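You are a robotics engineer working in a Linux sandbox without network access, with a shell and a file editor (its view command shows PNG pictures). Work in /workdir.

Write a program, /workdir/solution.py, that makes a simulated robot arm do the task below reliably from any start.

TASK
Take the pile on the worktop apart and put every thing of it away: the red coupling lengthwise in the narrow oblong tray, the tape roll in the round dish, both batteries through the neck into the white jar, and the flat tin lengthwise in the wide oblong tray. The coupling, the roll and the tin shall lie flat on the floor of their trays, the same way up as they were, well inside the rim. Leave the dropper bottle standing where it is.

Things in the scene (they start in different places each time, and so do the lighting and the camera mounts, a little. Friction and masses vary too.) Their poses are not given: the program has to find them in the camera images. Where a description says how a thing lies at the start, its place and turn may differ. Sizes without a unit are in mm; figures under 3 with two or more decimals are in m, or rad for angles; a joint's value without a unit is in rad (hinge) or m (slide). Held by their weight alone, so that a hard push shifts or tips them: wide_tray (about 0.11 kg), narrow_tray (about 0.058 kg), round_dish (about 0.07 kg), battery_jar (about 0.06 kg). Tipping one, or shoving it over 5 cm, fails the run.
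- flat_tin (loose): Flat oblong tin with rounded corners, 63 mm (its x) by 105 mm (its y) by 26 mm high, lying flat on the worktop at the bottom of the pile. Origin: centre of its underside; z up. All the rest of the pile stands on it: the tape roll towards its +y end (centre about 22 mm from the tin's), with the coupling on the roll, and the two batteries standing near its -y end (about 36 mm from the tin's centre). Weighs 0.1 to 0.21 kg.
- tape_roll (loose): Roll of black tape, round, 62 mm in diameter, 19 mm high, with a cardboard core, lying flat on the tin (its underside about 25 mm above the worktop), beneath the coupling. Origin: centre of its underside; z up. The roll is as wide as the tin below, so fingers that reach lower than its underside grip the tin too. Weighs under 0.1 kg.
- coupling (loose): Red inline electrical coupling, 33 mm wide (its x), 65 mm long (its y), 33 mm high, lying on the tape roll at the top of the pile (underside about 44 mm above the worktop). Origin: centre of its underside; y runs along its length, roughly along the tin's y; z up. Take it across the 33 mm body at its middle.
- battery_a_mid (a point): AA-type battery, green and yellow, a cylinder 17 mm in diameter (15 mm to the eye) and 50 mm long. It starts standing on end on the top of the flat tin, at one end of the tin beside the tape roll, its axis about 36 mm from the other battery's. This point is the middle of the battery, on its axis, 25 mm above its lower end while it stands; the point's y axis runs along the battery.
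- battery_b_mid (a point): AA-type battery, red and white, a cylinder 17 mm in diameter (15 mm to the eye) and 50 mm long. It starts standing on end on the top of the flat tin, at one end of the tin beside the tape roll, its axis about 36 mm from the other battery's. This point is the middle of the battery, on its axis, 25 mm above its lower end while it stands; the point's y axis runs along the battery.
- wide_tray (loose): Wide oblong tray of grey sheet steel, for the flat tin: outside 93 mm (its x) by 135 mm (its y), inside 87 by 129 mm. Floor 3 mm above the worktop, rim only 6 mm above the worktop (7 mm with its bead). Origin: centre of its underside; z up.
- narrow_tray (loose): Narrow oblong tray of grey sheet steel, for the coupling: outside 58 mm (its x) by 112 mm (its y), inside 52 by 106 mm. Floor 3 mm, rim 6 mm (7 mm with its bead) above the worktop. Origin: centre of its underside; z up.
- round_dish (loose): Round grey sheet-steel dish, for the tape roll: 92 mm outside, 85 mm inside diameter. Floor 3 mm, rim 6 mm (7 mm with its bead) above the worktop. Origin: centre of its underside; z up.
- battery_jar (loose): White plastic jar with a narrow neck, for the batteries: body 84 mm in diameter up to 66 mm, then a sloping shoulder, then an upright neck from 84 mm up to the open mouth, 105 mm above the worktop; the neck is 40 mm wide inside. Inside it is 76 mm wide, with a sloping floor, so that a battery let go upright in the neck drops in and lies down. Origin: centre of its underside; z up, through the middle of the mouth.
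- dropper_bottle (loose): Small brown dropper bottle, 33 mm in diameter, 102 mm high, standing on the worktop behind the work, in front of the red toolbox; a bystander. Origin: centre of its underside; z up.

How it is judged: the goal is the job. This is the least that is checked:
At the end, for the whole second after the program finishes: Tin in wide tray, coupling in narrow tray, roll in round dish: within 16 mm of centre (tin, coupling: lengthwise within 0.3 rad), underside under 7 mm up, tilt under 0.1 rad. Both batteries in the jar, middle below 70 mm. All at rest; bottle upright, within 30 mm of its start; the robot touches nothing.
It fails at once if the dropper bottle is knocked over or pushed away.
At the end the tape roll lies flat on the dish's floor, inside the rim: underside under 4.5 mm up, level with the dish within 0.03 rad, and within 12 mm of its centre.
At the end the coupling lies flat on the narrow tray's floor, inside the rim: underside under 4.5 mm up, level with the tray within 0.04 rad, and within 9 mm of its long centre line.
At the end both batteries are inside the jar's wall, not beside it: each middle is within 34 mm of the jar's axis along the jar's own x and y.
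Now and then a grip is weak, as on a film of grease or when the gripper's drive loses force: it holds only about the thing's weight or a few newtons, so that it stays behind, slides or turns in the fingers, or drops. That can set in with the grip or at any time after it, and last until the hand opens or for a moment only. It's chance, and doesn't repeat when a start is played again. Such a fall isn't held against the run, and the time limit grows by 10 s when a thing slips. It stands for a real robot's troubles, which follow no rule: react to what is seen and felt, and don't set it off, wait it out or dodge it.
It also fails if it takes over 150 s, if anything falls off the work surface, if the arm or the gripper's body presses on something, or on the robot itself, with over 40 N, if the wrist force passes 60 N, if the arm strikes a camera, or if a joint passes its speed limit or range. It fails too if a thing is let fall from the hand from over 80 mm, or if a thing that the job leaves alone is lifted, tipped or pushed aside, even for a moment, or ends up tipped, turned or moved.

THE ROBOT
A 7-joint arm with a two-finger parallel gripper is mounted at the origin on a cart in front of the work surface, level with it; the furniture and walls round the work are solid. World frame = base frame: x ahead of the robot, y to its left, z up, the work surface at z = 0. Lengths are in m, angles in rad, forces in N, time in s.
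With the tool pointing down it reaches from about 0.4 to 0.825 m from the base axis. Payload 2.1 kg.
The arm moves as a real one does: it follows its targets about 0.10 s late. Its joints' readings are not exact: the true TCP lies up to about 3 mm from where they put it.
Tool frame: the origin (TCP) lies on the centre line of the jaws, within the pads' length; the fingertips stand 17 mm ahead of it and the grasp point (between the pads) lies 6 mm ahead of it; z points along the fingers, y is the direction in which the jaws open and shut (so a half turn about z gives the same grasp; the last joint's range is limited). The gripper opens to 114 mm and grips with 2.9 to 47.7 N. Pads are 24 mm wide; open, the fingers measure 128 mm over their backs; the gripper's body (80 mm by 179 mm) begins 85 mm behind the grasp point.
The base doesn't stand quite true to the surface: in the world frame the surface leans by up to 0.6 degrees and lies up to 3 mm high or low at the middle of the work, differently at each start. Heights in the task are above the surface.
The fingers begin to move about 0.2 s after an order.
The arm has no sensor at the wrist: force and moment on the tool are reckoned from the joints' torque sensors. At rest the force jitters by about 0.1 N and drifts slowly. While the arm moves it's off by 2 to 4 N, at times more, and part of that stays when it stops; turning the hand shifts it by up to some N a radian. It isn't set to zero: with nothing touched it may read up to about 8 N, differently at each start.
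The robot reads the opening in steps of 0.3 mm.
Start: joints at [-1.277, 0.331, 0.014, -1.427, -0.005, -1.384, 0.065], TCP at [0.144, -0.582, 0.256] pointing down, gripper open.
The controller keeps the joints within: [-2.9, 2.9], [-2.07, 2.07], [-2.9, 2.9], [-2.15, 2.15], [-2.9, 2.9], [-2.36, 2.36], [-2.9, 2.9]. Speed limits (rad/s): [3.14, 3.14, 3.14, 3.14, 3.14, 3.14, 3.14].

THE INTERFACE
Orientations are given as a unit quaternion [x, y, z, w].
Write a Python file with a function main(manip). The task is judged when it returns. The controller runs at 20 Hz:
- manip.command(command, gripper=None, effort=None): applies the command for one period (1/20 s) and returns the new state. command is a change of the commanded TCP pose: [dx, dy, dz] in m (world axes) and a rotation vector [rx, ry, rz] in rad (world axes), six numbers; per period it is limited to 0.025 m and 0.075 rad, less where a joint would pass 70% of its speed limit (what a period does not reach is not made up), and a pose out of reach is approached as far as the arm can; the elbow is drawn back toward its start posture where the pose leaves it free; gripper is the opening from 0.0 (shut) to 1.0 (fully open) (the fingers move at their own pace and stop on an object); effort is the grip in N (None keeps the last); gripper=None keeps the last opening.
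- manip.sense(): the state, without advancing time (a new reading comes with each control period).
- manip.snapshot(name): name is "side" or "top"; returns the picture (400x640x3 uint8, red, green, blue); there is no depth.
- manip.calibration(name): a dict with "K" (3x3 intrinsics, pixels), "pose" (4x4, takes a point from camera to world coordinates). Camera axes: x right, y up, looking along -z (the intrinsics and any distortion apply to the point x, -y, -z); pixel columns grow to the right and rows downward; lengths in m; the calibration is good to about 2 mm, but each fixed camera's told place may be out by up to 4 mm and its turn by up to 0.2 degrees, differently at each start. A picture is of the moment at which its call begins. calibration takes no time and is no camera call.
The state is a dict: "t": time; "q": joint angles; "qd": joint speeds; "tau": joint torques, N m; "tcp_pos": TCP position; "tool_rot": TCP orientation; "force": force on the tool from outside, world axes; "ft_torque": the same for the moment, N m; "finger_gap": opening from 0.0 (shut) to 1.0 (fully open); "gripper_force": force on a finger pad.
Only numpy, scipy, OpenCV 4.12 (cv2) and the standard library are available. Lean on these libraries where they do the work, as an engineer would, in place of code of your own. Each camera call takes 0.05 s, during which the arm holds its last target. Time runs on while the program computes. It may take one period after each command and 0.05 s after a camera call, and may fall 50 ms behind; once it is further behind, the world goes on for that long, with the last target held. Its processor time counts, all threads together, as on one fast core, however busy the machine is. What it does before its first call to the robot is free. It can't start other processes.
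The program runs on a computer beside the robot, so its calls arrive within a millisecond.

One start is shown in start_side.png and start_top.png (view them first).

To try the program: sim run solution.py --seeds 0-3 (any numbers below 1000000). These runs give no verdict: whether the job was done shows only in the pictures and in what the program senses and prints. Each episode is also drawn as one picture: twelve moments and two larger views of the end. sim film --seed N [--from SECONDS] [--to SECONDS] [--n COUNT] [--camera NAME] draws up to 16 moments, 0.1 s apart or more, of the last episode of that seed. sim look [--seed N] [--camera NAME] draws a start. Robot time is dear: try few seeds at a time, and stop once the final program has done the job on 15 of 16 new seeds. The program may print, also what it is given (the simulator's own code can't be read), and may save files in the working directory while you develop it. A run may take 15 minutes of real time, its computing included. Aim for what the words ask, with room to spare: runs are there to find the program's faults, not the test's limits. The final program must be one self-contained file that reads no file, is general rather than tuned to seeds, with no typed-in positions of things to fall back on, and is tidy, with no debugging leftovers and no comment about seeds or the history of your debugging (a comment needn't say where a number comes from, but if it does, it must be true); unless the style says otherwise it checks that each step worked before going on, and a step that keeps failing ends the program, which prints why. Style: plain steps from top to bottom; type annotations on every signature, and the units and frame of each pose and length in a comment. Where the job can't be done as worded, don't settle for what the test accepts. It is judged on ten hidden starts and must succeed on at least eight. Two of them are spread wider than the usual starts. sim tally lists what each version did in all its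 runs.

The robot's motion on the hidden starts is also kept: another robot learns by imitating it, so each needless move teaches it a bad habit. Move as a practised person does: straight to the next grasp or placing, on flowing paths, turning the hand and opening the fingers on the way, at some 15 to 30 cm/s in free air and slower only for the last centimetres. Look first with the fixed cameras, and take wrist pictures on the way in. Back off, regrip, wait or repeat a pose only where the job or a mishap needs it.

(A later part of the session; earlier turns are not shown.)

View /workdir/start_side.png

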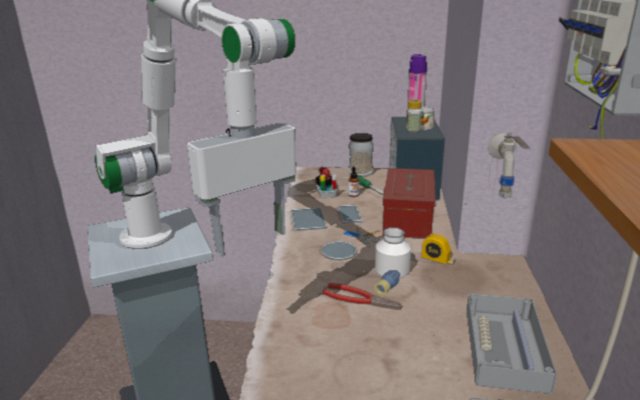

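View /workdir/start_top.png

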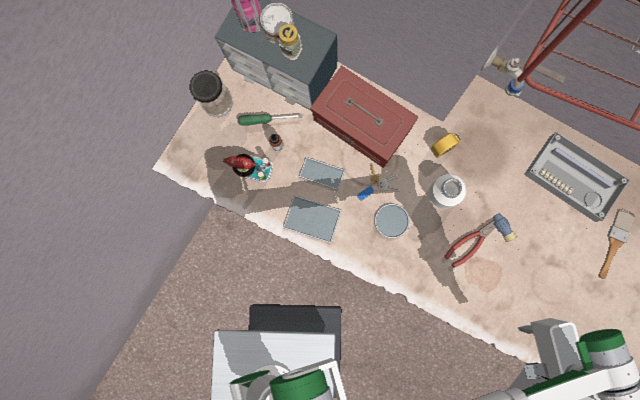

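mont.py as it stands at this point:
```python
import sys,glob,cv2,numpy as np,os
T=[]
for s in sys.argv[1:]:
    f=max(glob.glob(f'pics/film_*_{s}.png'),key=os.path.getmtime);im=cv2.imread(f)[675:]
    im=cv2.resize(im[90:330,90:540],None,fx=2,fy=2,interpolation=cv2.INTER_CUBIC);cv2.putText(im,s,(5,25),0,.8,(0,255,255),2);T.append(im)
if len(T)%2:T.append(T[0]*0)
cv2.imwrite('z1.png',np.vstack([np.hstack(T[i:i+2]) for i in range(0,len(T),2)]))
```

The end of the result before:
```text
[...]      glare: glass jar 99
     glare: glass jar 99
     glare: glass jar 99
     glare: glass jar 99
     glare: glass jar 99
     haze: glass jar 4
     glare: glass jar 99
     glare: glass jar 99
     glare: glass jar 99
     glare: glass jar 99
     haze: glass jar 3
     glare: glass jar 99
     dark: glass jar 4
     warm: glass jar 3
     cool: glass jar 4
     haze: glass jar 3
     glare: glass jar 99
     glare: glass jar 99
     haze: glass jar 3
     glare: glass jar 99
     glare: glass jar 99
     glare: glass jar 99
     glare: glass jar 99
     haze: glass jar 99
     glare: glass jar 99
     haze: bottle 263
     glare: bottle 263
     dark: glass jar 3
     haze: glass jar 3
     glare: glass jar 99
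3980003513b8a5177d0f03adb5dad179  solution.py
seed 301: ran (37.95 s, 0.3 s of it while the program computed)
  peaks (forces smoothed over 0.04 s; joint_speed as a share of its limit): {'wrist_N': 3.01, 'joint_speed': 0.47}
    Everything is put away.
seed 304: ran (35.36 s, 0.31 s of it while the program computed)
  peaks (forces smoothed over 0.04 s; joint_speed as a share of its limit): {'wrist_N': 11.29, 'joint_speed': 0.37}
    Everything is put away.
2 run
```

```bash
cd /workdir && sim run solution.py --seeds 400-405 | cut -c1-200 | grep -v -E 'drawn|printed:'; python mont.py 400 401 402 403 404 405
```

View /workdir/z1.png

```text
seed 400: ran (32.49 s, 0.29 s of it while the program computed)
  peaks (forces smoothed over 0.04 s; joint_speed as a share of its limit): {'wrist_N': 5.79, 'joint_speed': 0.5}
    Everything is put away.
seed 401: ran (31.87 s, 0.32 s of it while the program computed)
  peaks (forces smoothed over 0.04 s; joint_speed as a share of its limit): {'wrist_N': 3.52, 'joint_speed': 0.38}
    Everything is put away.
seed 402: ran (37.83 s, 0.28 s of it while the program computed)
  peaks (forces smoothed over 0.04 s; joint_speed as a share of its limit): {'wrist_N': 2.42, 'joint_speed': 0.35}
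    Everything is put away.
seed 403: ran (34.5 s, 0.3 s of it while the program computed)
  peaks (forces smoothed over 0.04 s; joint_speed as a share of its limit): {'wrist_N': 2.51, 'joint_speed': 0.48}
    Everything is put away.
seed 404: ran (32.48 s, 0.33 s of it while the program computed)
  peaks (forces smoothed over 0.04 s; joint_speed as a share of its limit): {'wrist_N': 2.73, 'joint_speed': 0.44}
    Everything is put away.
seed 405: ran (37.82 s, 0.32 s of it while the program computed)
  peaks (forces smoothed over 0.04 s; joint_speed as a share of its limit): {'wrist_N': 8.18, 'joint_speed': 0.26}
    red battery: the grip is weak; setting it down to grip again
    Everything is put away.
6 run
```

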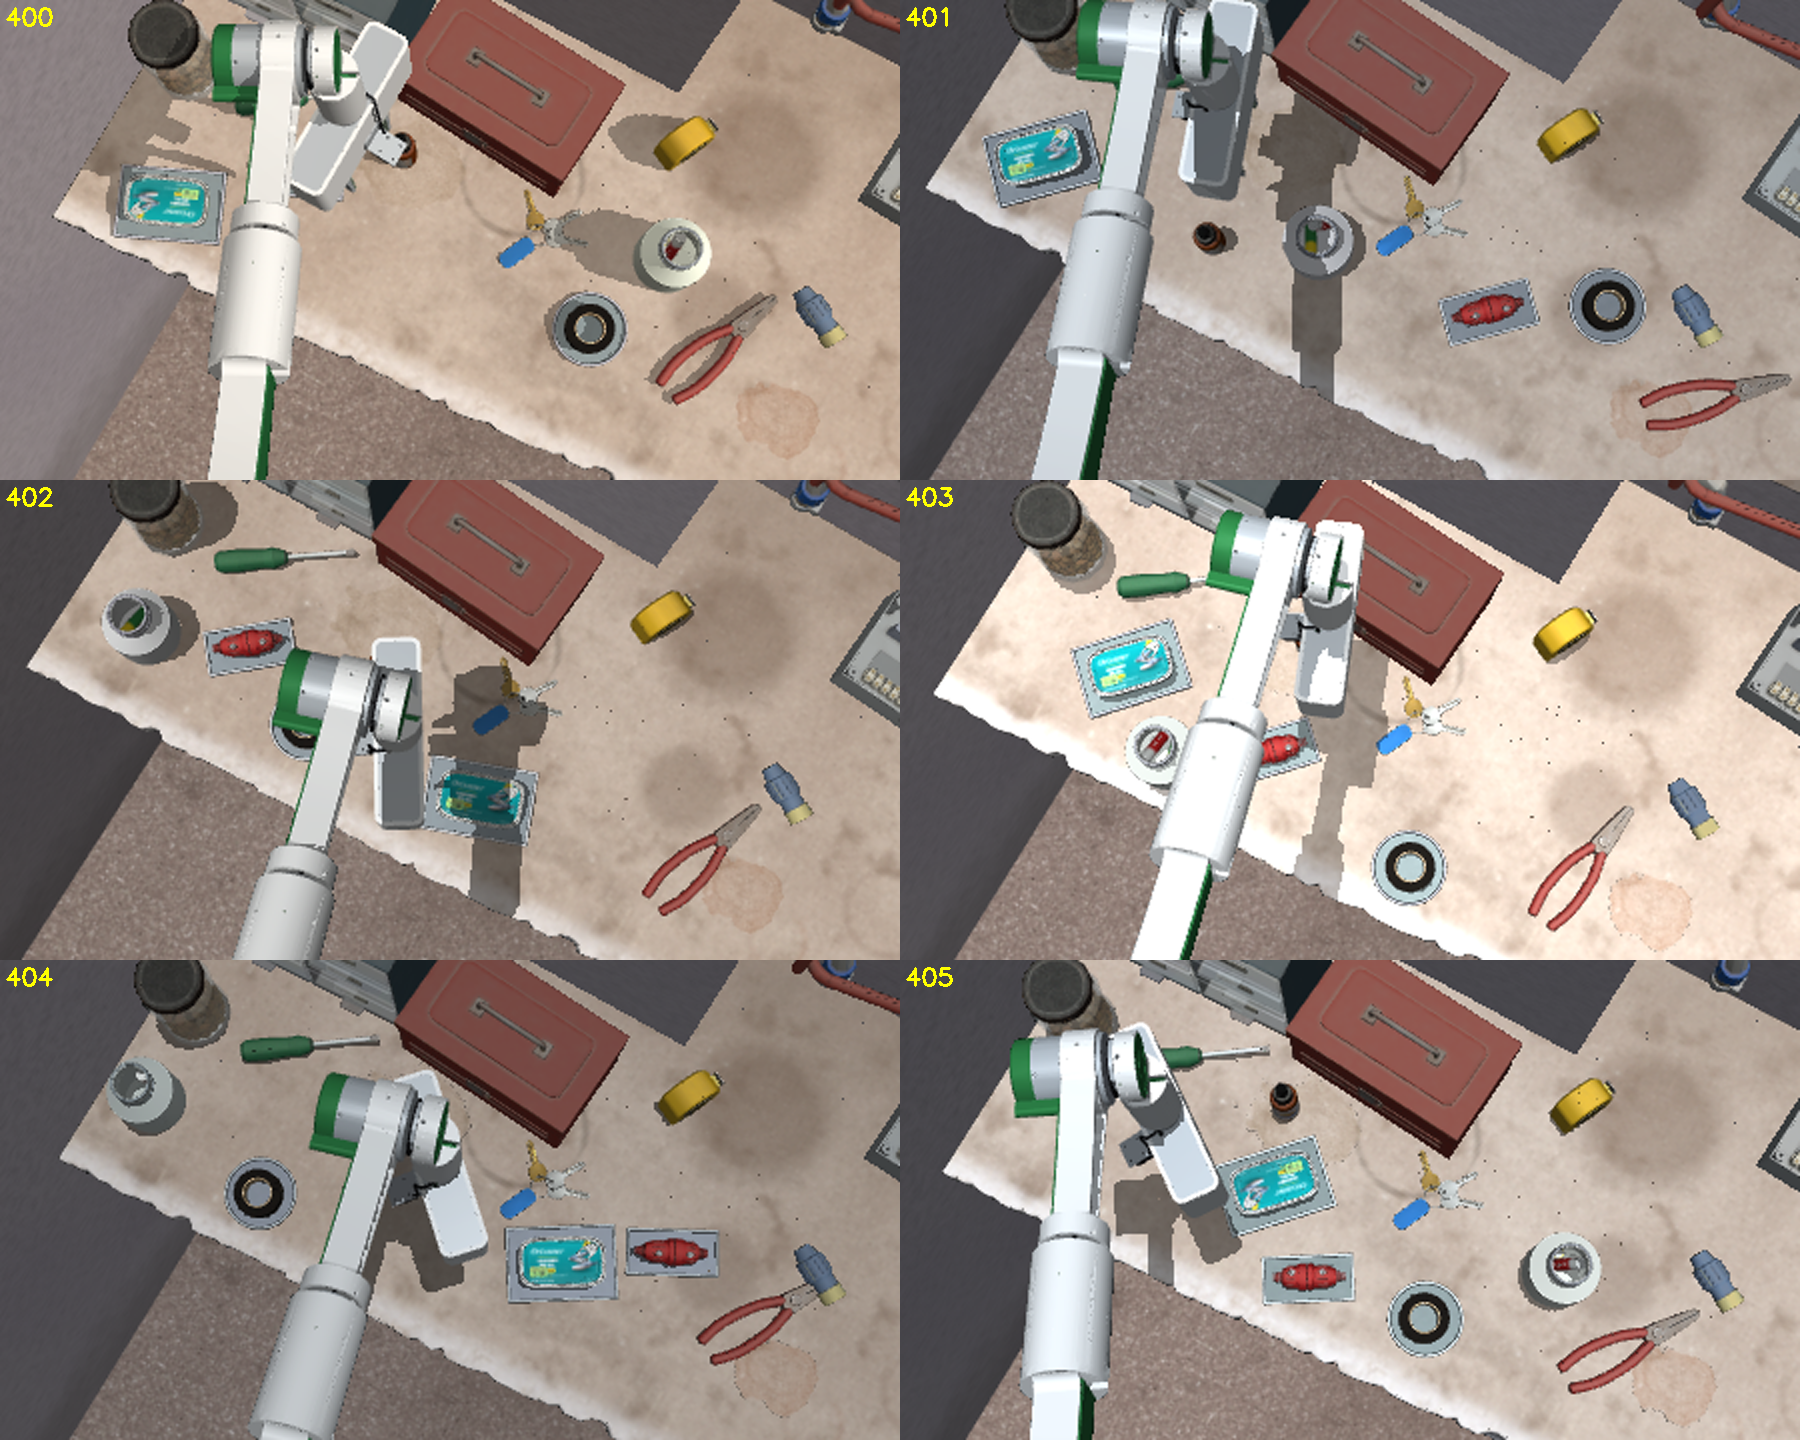

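```bash
cd /workdir && sim run solution.py --seeds 406-410 | cut -c1-200 | grep -v -E 'drawn|printed:'; python mont.py 406 407 408 409 410
```

View /workdir/z1.png

```text
seed 406: ran (32.14 s, 0.29 s of it while the program computed)
  peaks (forces smoothed over 0.04 s; joint_speed as a share of its limit): {'wrist_N': 3.51, 'joint_speed': 0.46}
    Everything is put away.
seed 407: ran (34.32 s, 0.32 s of it while the program computed)
  peaks (forces smoothed over 0.04 s; joint_speed as a share of its limit): {'wrist_N': 2.96, 'joint_speed': 0.3}
    Everything is put away.
seed 408: ran (36.08 s, 0.33 s of it while the program computed)
  peaks (forces smoothed over 0.04 s; joint_speed as a share of its limit): {'wrist_N': 3.64, 'joint_speed': 0.45}
    roll: the grip is weak; setting it down to grip again
    Everything is put away.
seed 409: ran (32.32 s, 0.32 s of it while the program computed)
  peaks (forces smoothed over 0.04 s; joint_speed as a share of its limit): {'wrist_N': 4.68, 'joint_speed': 0.67}
    green battery: the grip is weak; setting it down to grip again
    Everything is put away.
seed 410: ran (32.0 s, 0.3 s of it while the program computed)
  peaks (forces smoothed over 0.04 s; joint_speed as a share of its limit): {'wrist_N': 6.25, 'joint_speed': 0.45}
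    Everything is put away.
5 run
```

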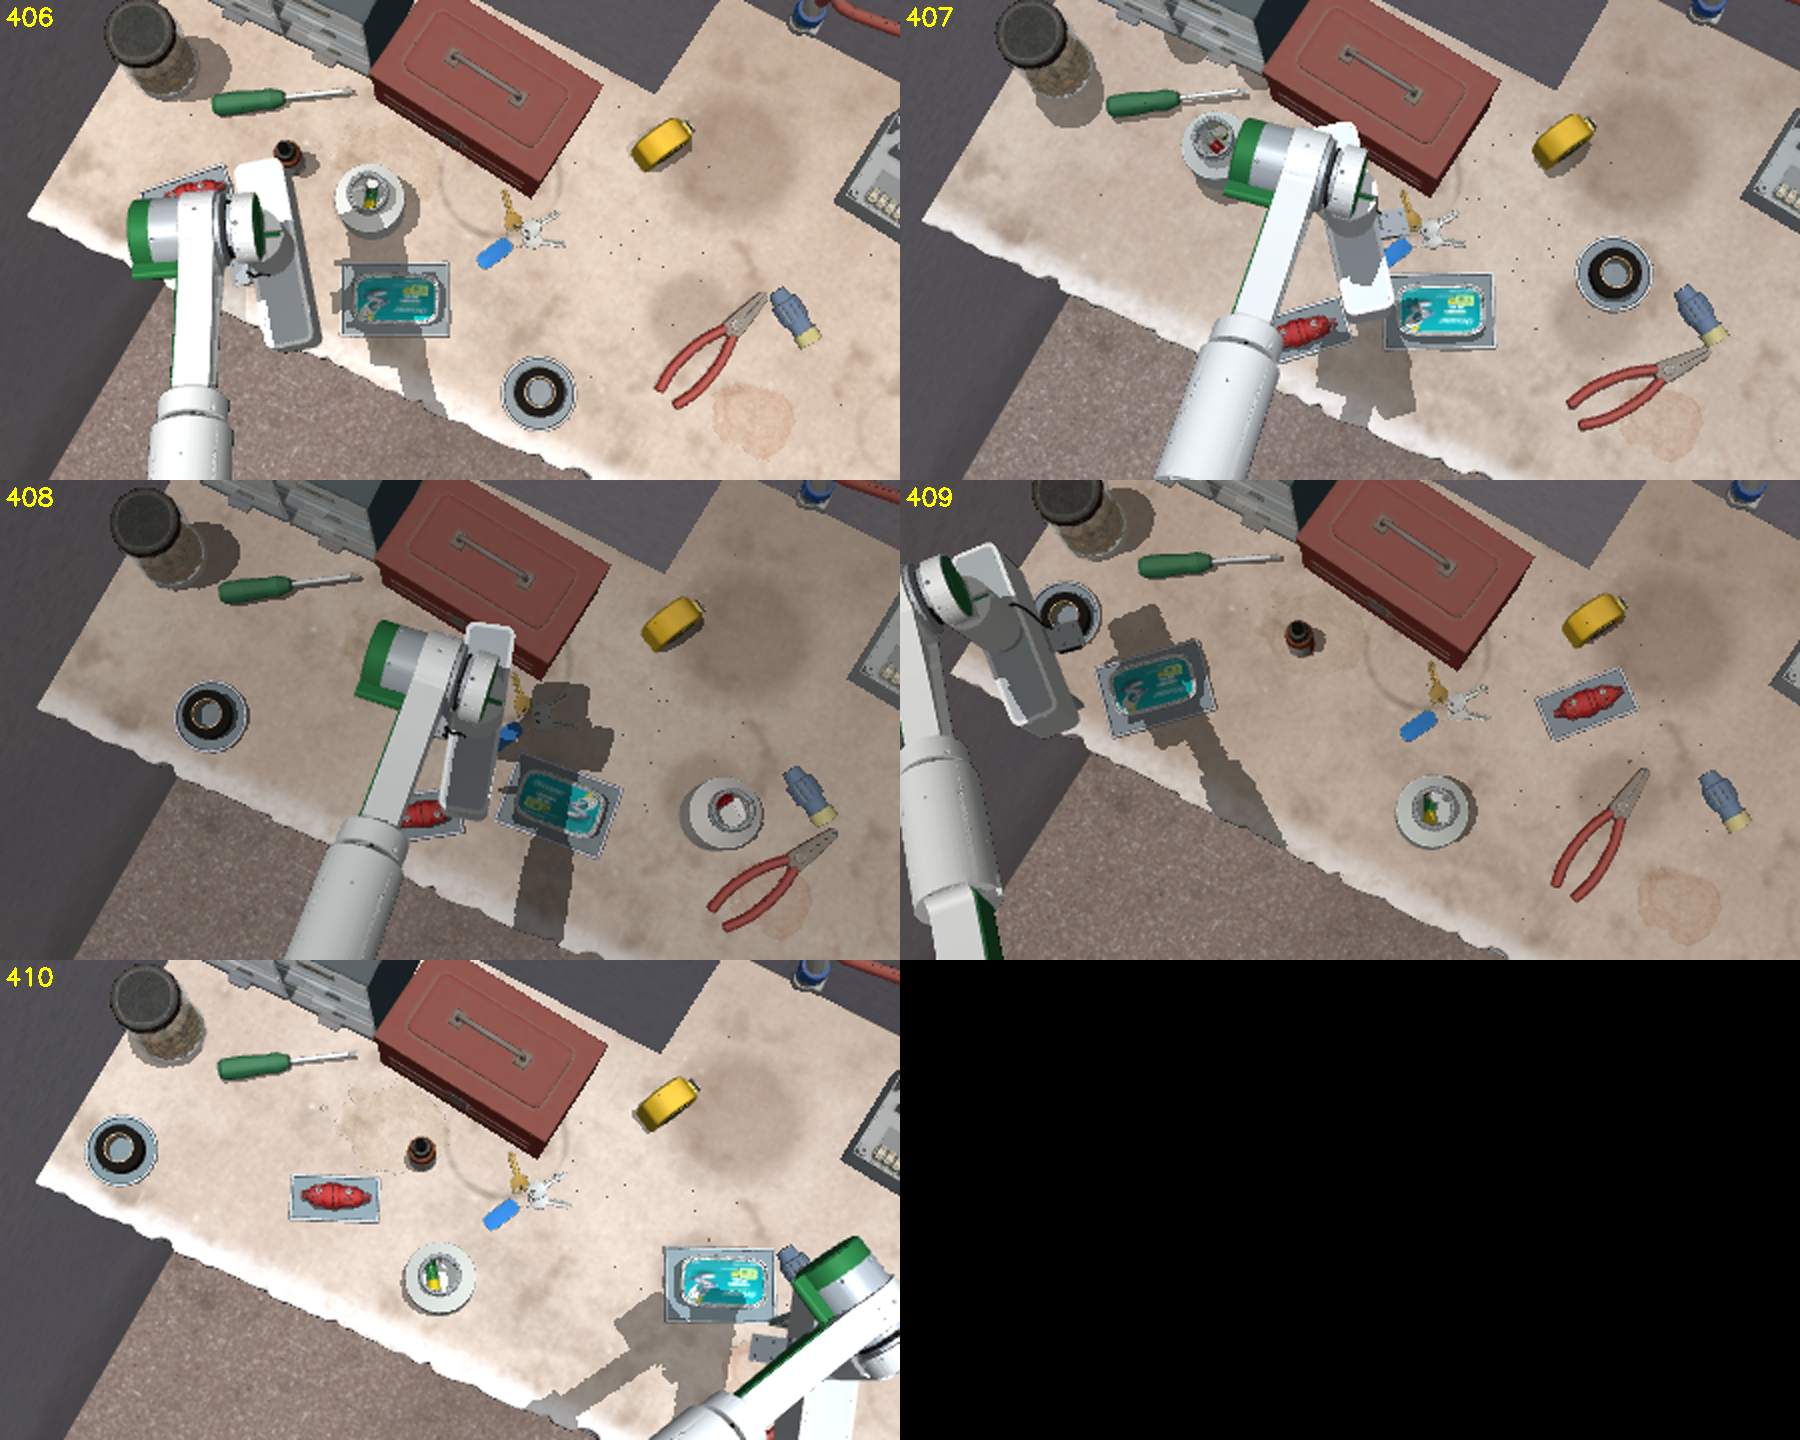

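```bash
cd /workdir && sim run solution.py --seeds 411-415 | cut -c1-200 | grep -v -E 'drawn|printed:'; python mont.py 411 412 413 414 415; python - <<'E'
import glob,cv2,numpy as np,os
T=[]
for s in range(400,416):
    f=max(glob.glob(f'pics/film_*_{s}.png'),key=os.path.getmtime);im=cv2.imread(f)[675:,600:]
    im=cv2.resize(im[160:370,200:440],None,fx=2,fy=2,interpolation=cv2.INTER_CUBIC);cv2.putText(im,str(s),(5,25),0,.8,(0,255,255),2);T.append(im)
cv2.imwrite('z2.png',np.vstack([np.hstack(T[i:i+4]) for i in range(0,16,4)]))
E
```

View /workdir/z1.png

View /workdir/z2.png

```text
seed 411: ran (36.75 s, 0.3 s of it while the program computed)
  peaks (forces smoothed over 0.04 s; joint_speed as a share of its limit): {'wrist_N': 8.69, 'joint_speed': 0.39}
    Everything is put away.
seed 412: ran (33.57 s, 0.32 s of it while the program computed)
  peaks (forces smoothed over 0.04 s; joint_speed as a share of its limit): {'wrist_N': 2.66, 'joint_speed': 0.28}
    Everything is put away.
seed 413: ran (30.82 s, 0.33 s of it while the program computed)
  peaks (forces smoothed over 0.04 s; joint_speed as a share of its limit): {'wrist_N': 2.48, 'joint_speed': 0.3}
    Everything is put away.
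seed 414: ran (33.07 s, 0.32 s of it while the program computed)
  peaks (forces smoothed over 0.04 s; joint_speed as a share of its limit): {'wrist_N': 7.4, 'joint_speed': 0.46}
    Everything is put away.
seed 415: ran (32.35 s, 0.3 s of it while the program computed)
  peaks (forces smoothed over 0.04 s; joint_speed as a share of its limit): {'wrist_N': 3.31, 'joint_speed': 0.53}
    Everything is put away.
5 run
```

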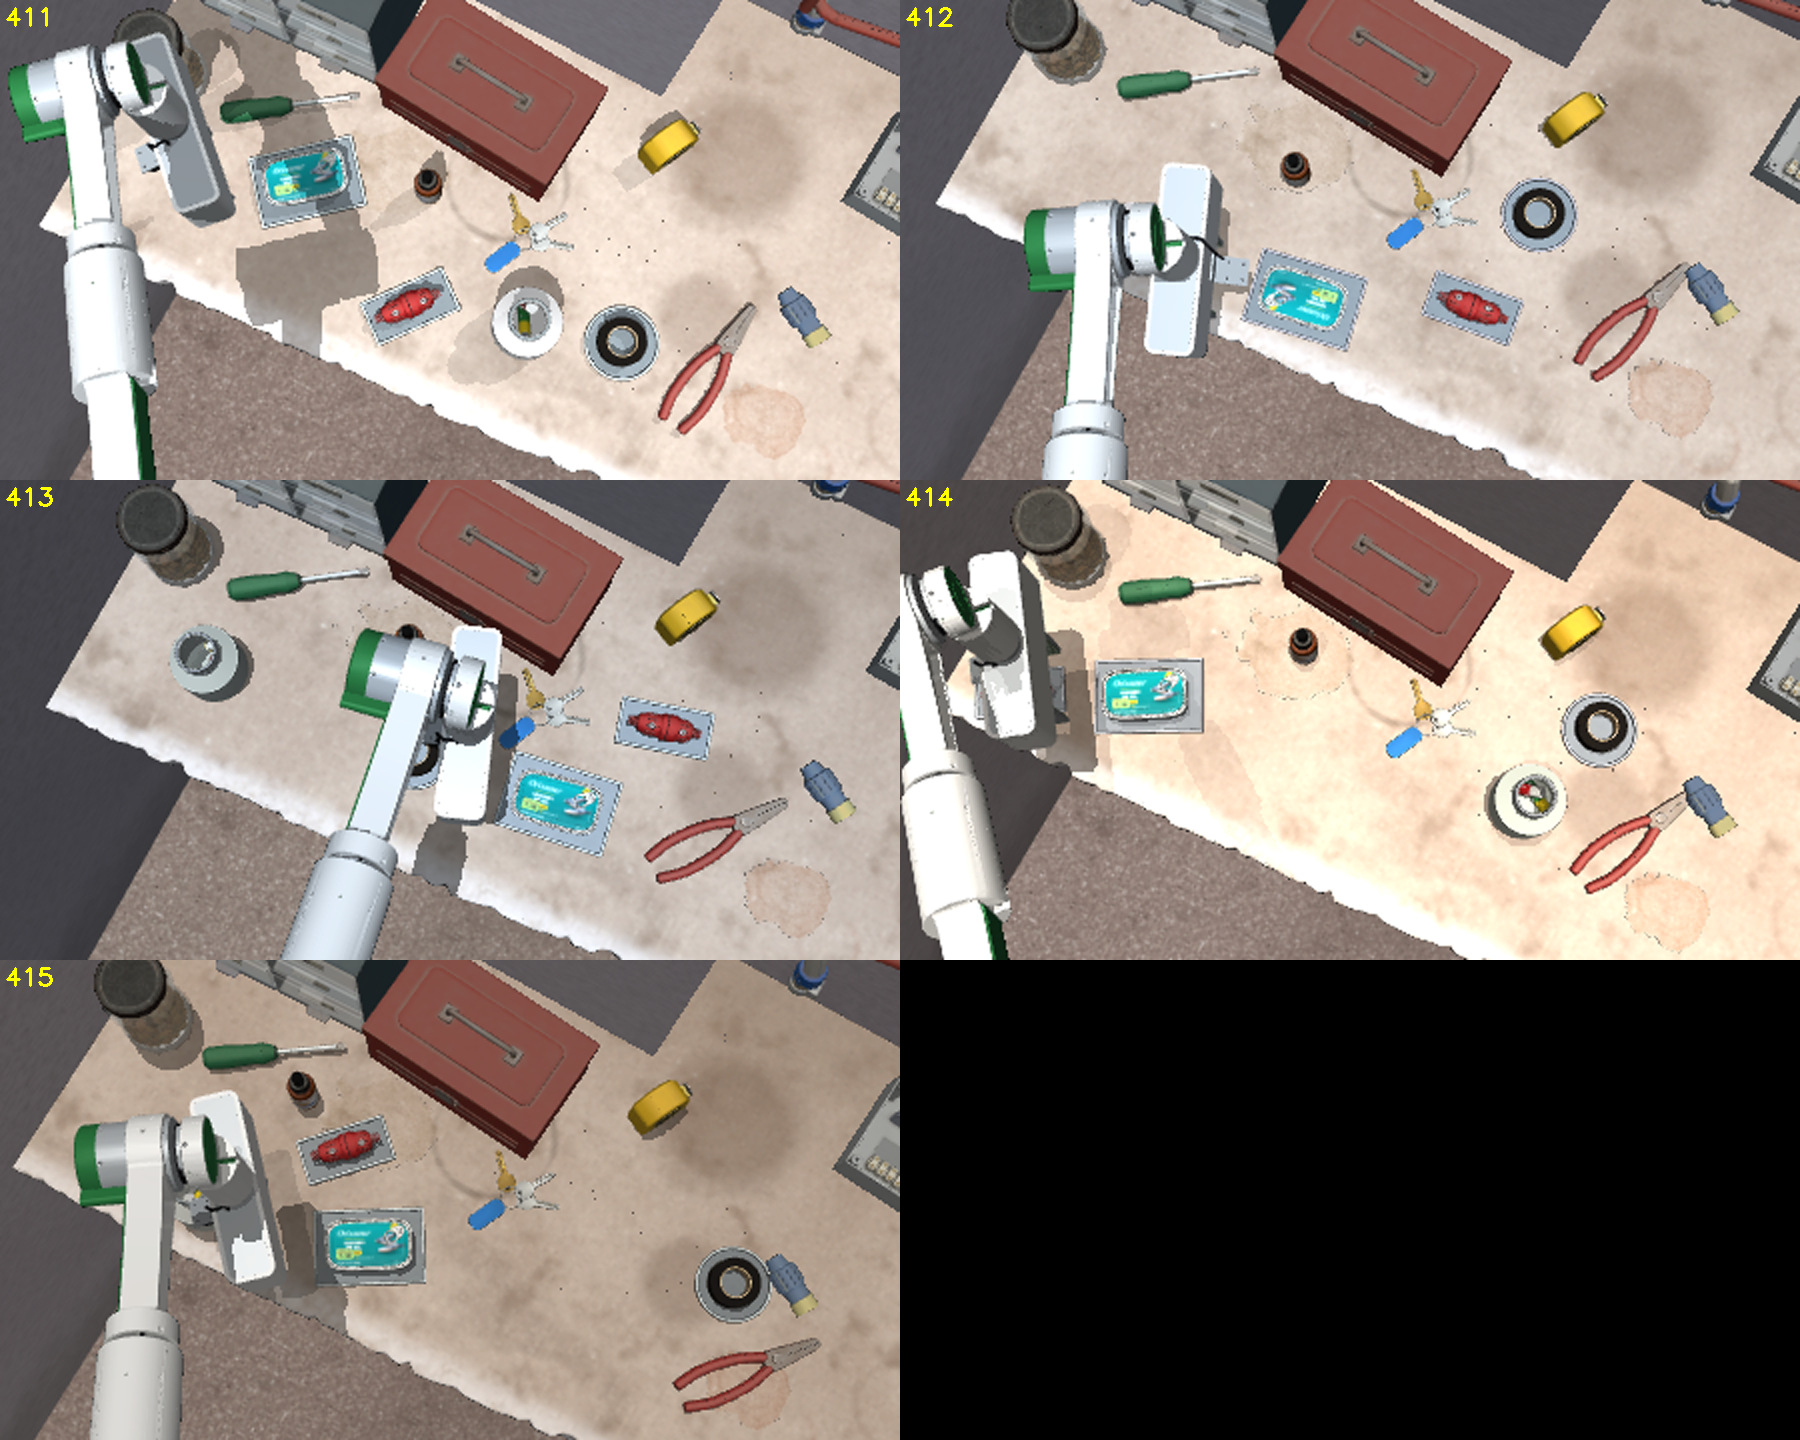

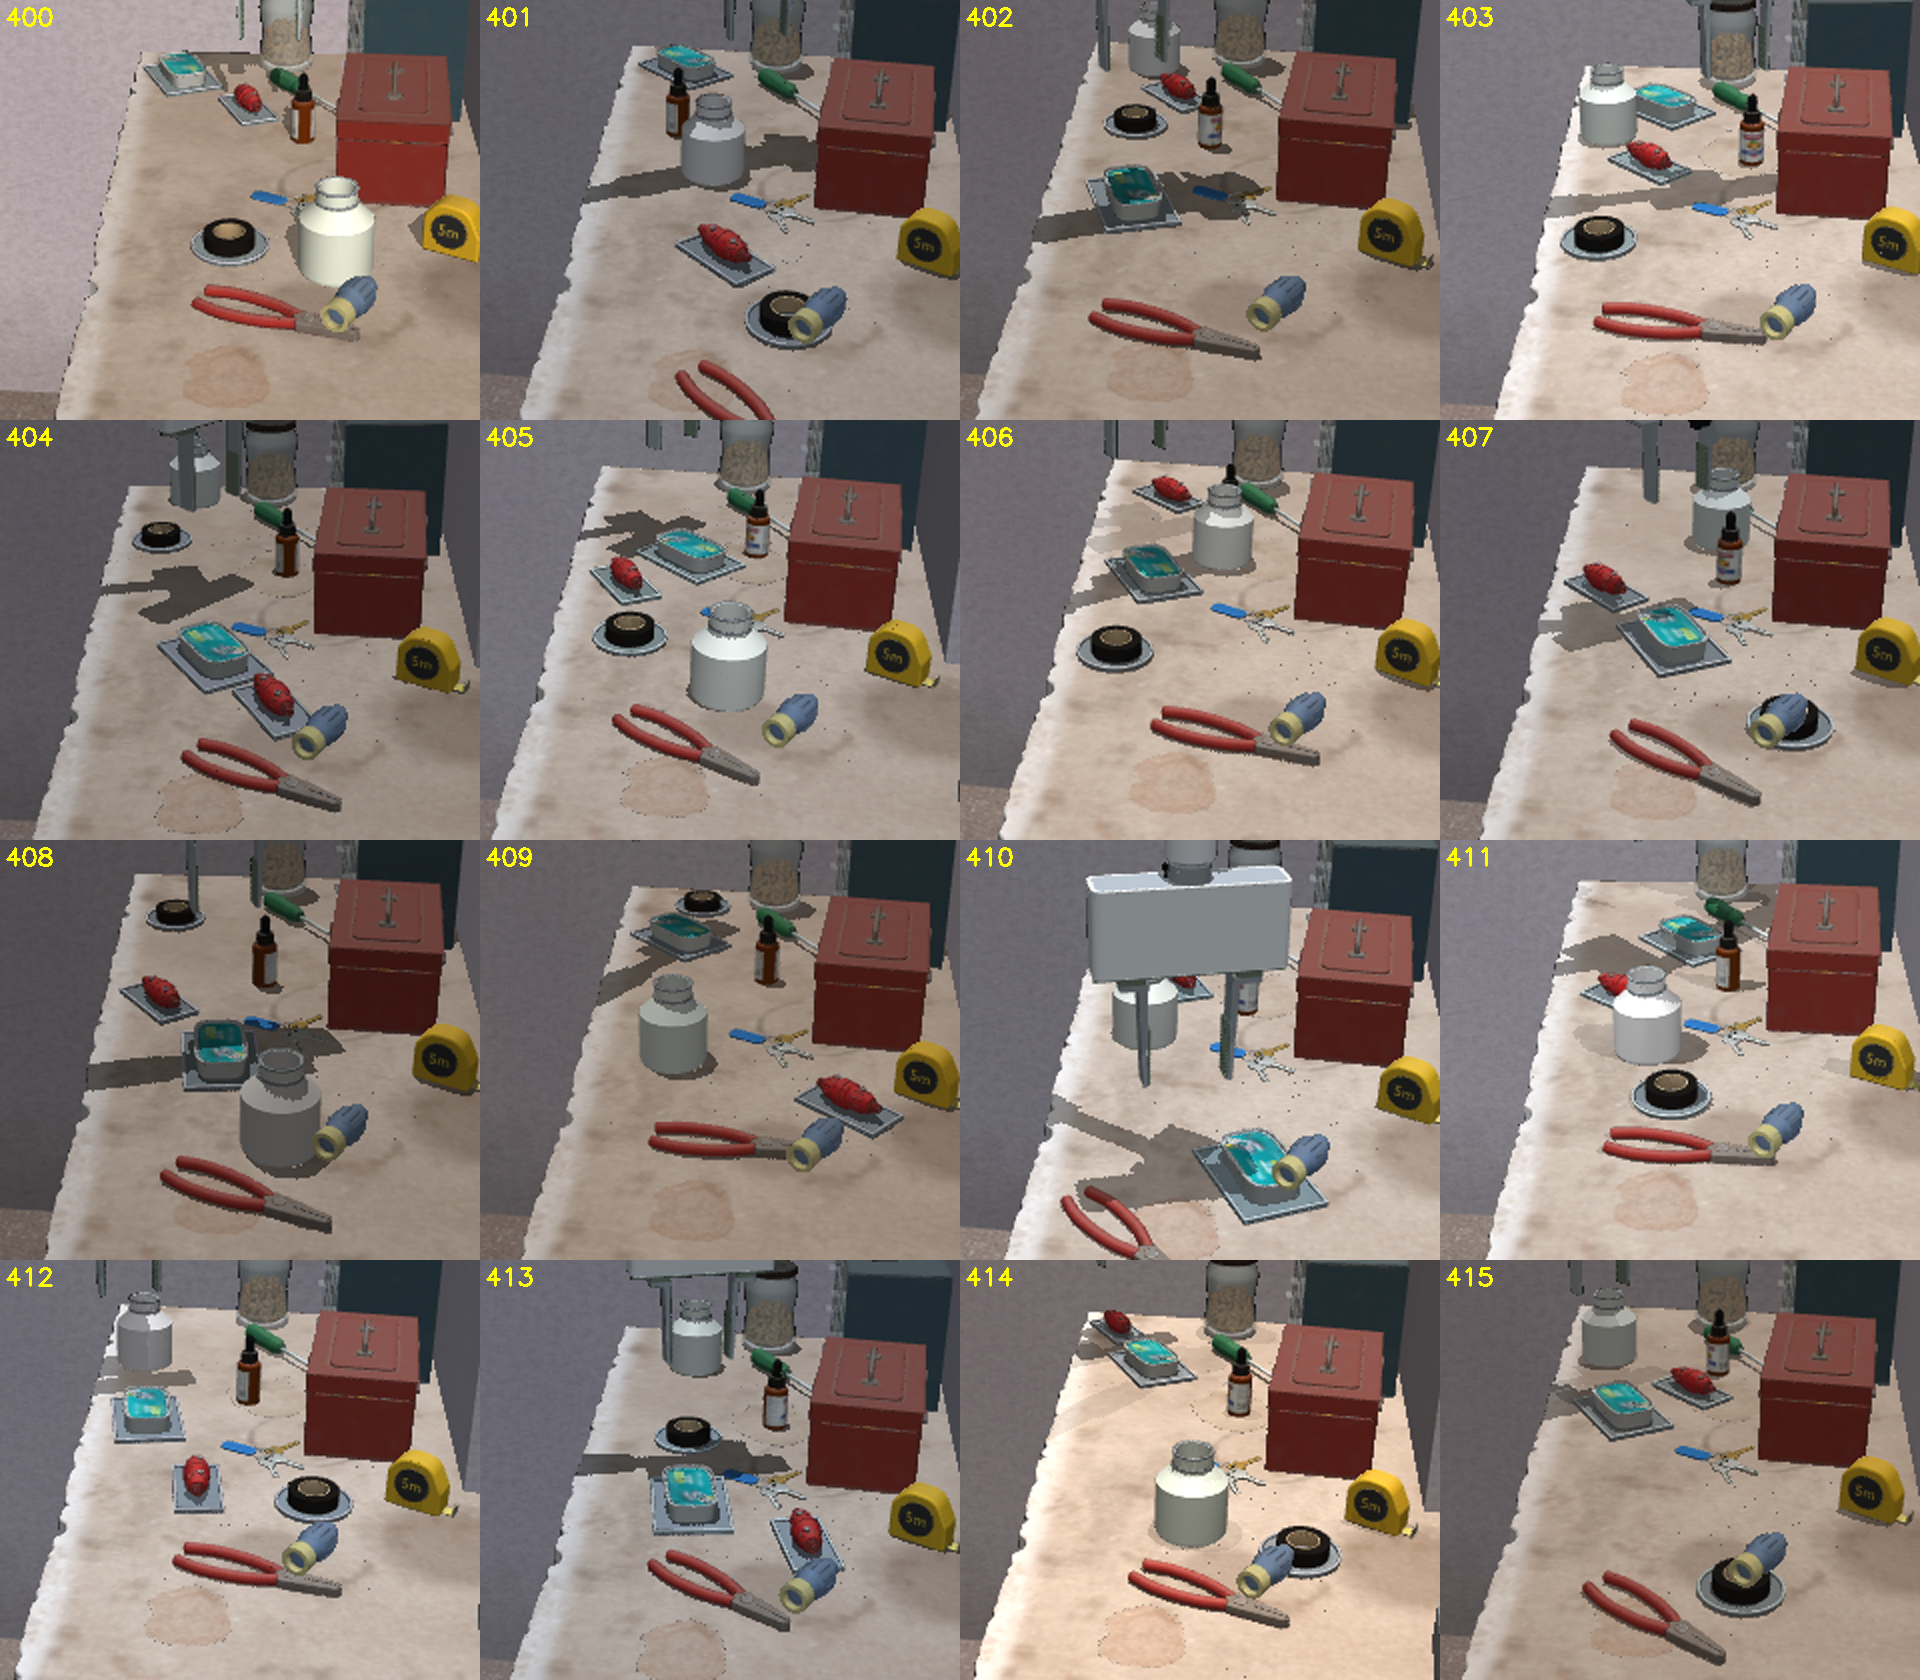

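```bash
cd /workdir && md5sum solution.py; sim tally | tail -25; wc -l solution.py; grep -n -i -E 'seed|dbg|debug|open\(|pickle' solution.py; grep -n '^import\|^from' solution.py
```

```text
3980003513b8a5177d0f03adb5dad179  solution.py
versions 1-9: 28 runs
version 10, dev.py: 1 runs, on seeds 5; peak wrist force 4 N, highest fall 100 mm, largest shift of a thing to be left alone 0 mm
version 11, dev.py: 3 runs, on seeds 7,9-10; peak wrist force 19 N, highest fall 93 mm, largest shift of a thing to be left alone 1 mm
version 12, dev.py: 8 runs, on seeds 10-17; peak wrist force 7 N, highest fall 38 mm, largest shift of a thing to be left alone 0 mm
version 13, grab.py: 36 runs, on seeds 100-135; peak wrist force 0 N, highest fall 0 mm, largest shift of a thing to be left alone 0 mm
version 14, dev.py: 3 runs, on seeds 105,132-133; peak wrist force 24 N, highest fall 37 mm, largest shift of a thing to be left alone 0 mm
version 15, dev.py: 3 runs, on seeds 104-105,132; peak wrist force 19 N, highest fall 37 mm, largest shift of a thing to be left alone 0 mm
version 16, dev.py: 4 runs, on seeds 105,122,132,134; peak wrist force 6 N, highest fall 30 mm, largest shift of a thing to be left alone 0 mm
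version 17, dev.py: 5 runs, on seeds 200-203,209; peak wrist force 13 N, highest fall 37 mm, largest shift of a thing to be left alone 0 mm
version 18, solution.py: 6 runs, on seeds 204-209; peak wrist force 14 N, highest fall 37 mm, largest shift of a thing to be left alone 0 mm
version 19, dev.py: 3 runs, on seeds 209,301,304; peak wrist force 9 N, highest fall 30 mm, largest shift of a thing to be left alone 0 mm
version 20, solution.py: 6 runs, on seeds 300-305; peak wrist force 37 N, highest fall 38 mm, largest shift of a thing to be left alone 0 mm
version 21, solution.py as it stands: 18 runs, on seeds 301,304,400-415; peak wrist force 11 N, highest fall 38 mm, largest shift of a thing to be left alone 0 mm
1274 solution.py
6:from __future__ import annotations
8:from dataclasses import dataclass
9:from typing import Any, Callable
11:import cv2
12:import numpy as np
13:from scipy.optimize import least_squares
14:from scipy.spatial.transform import Rotation
```

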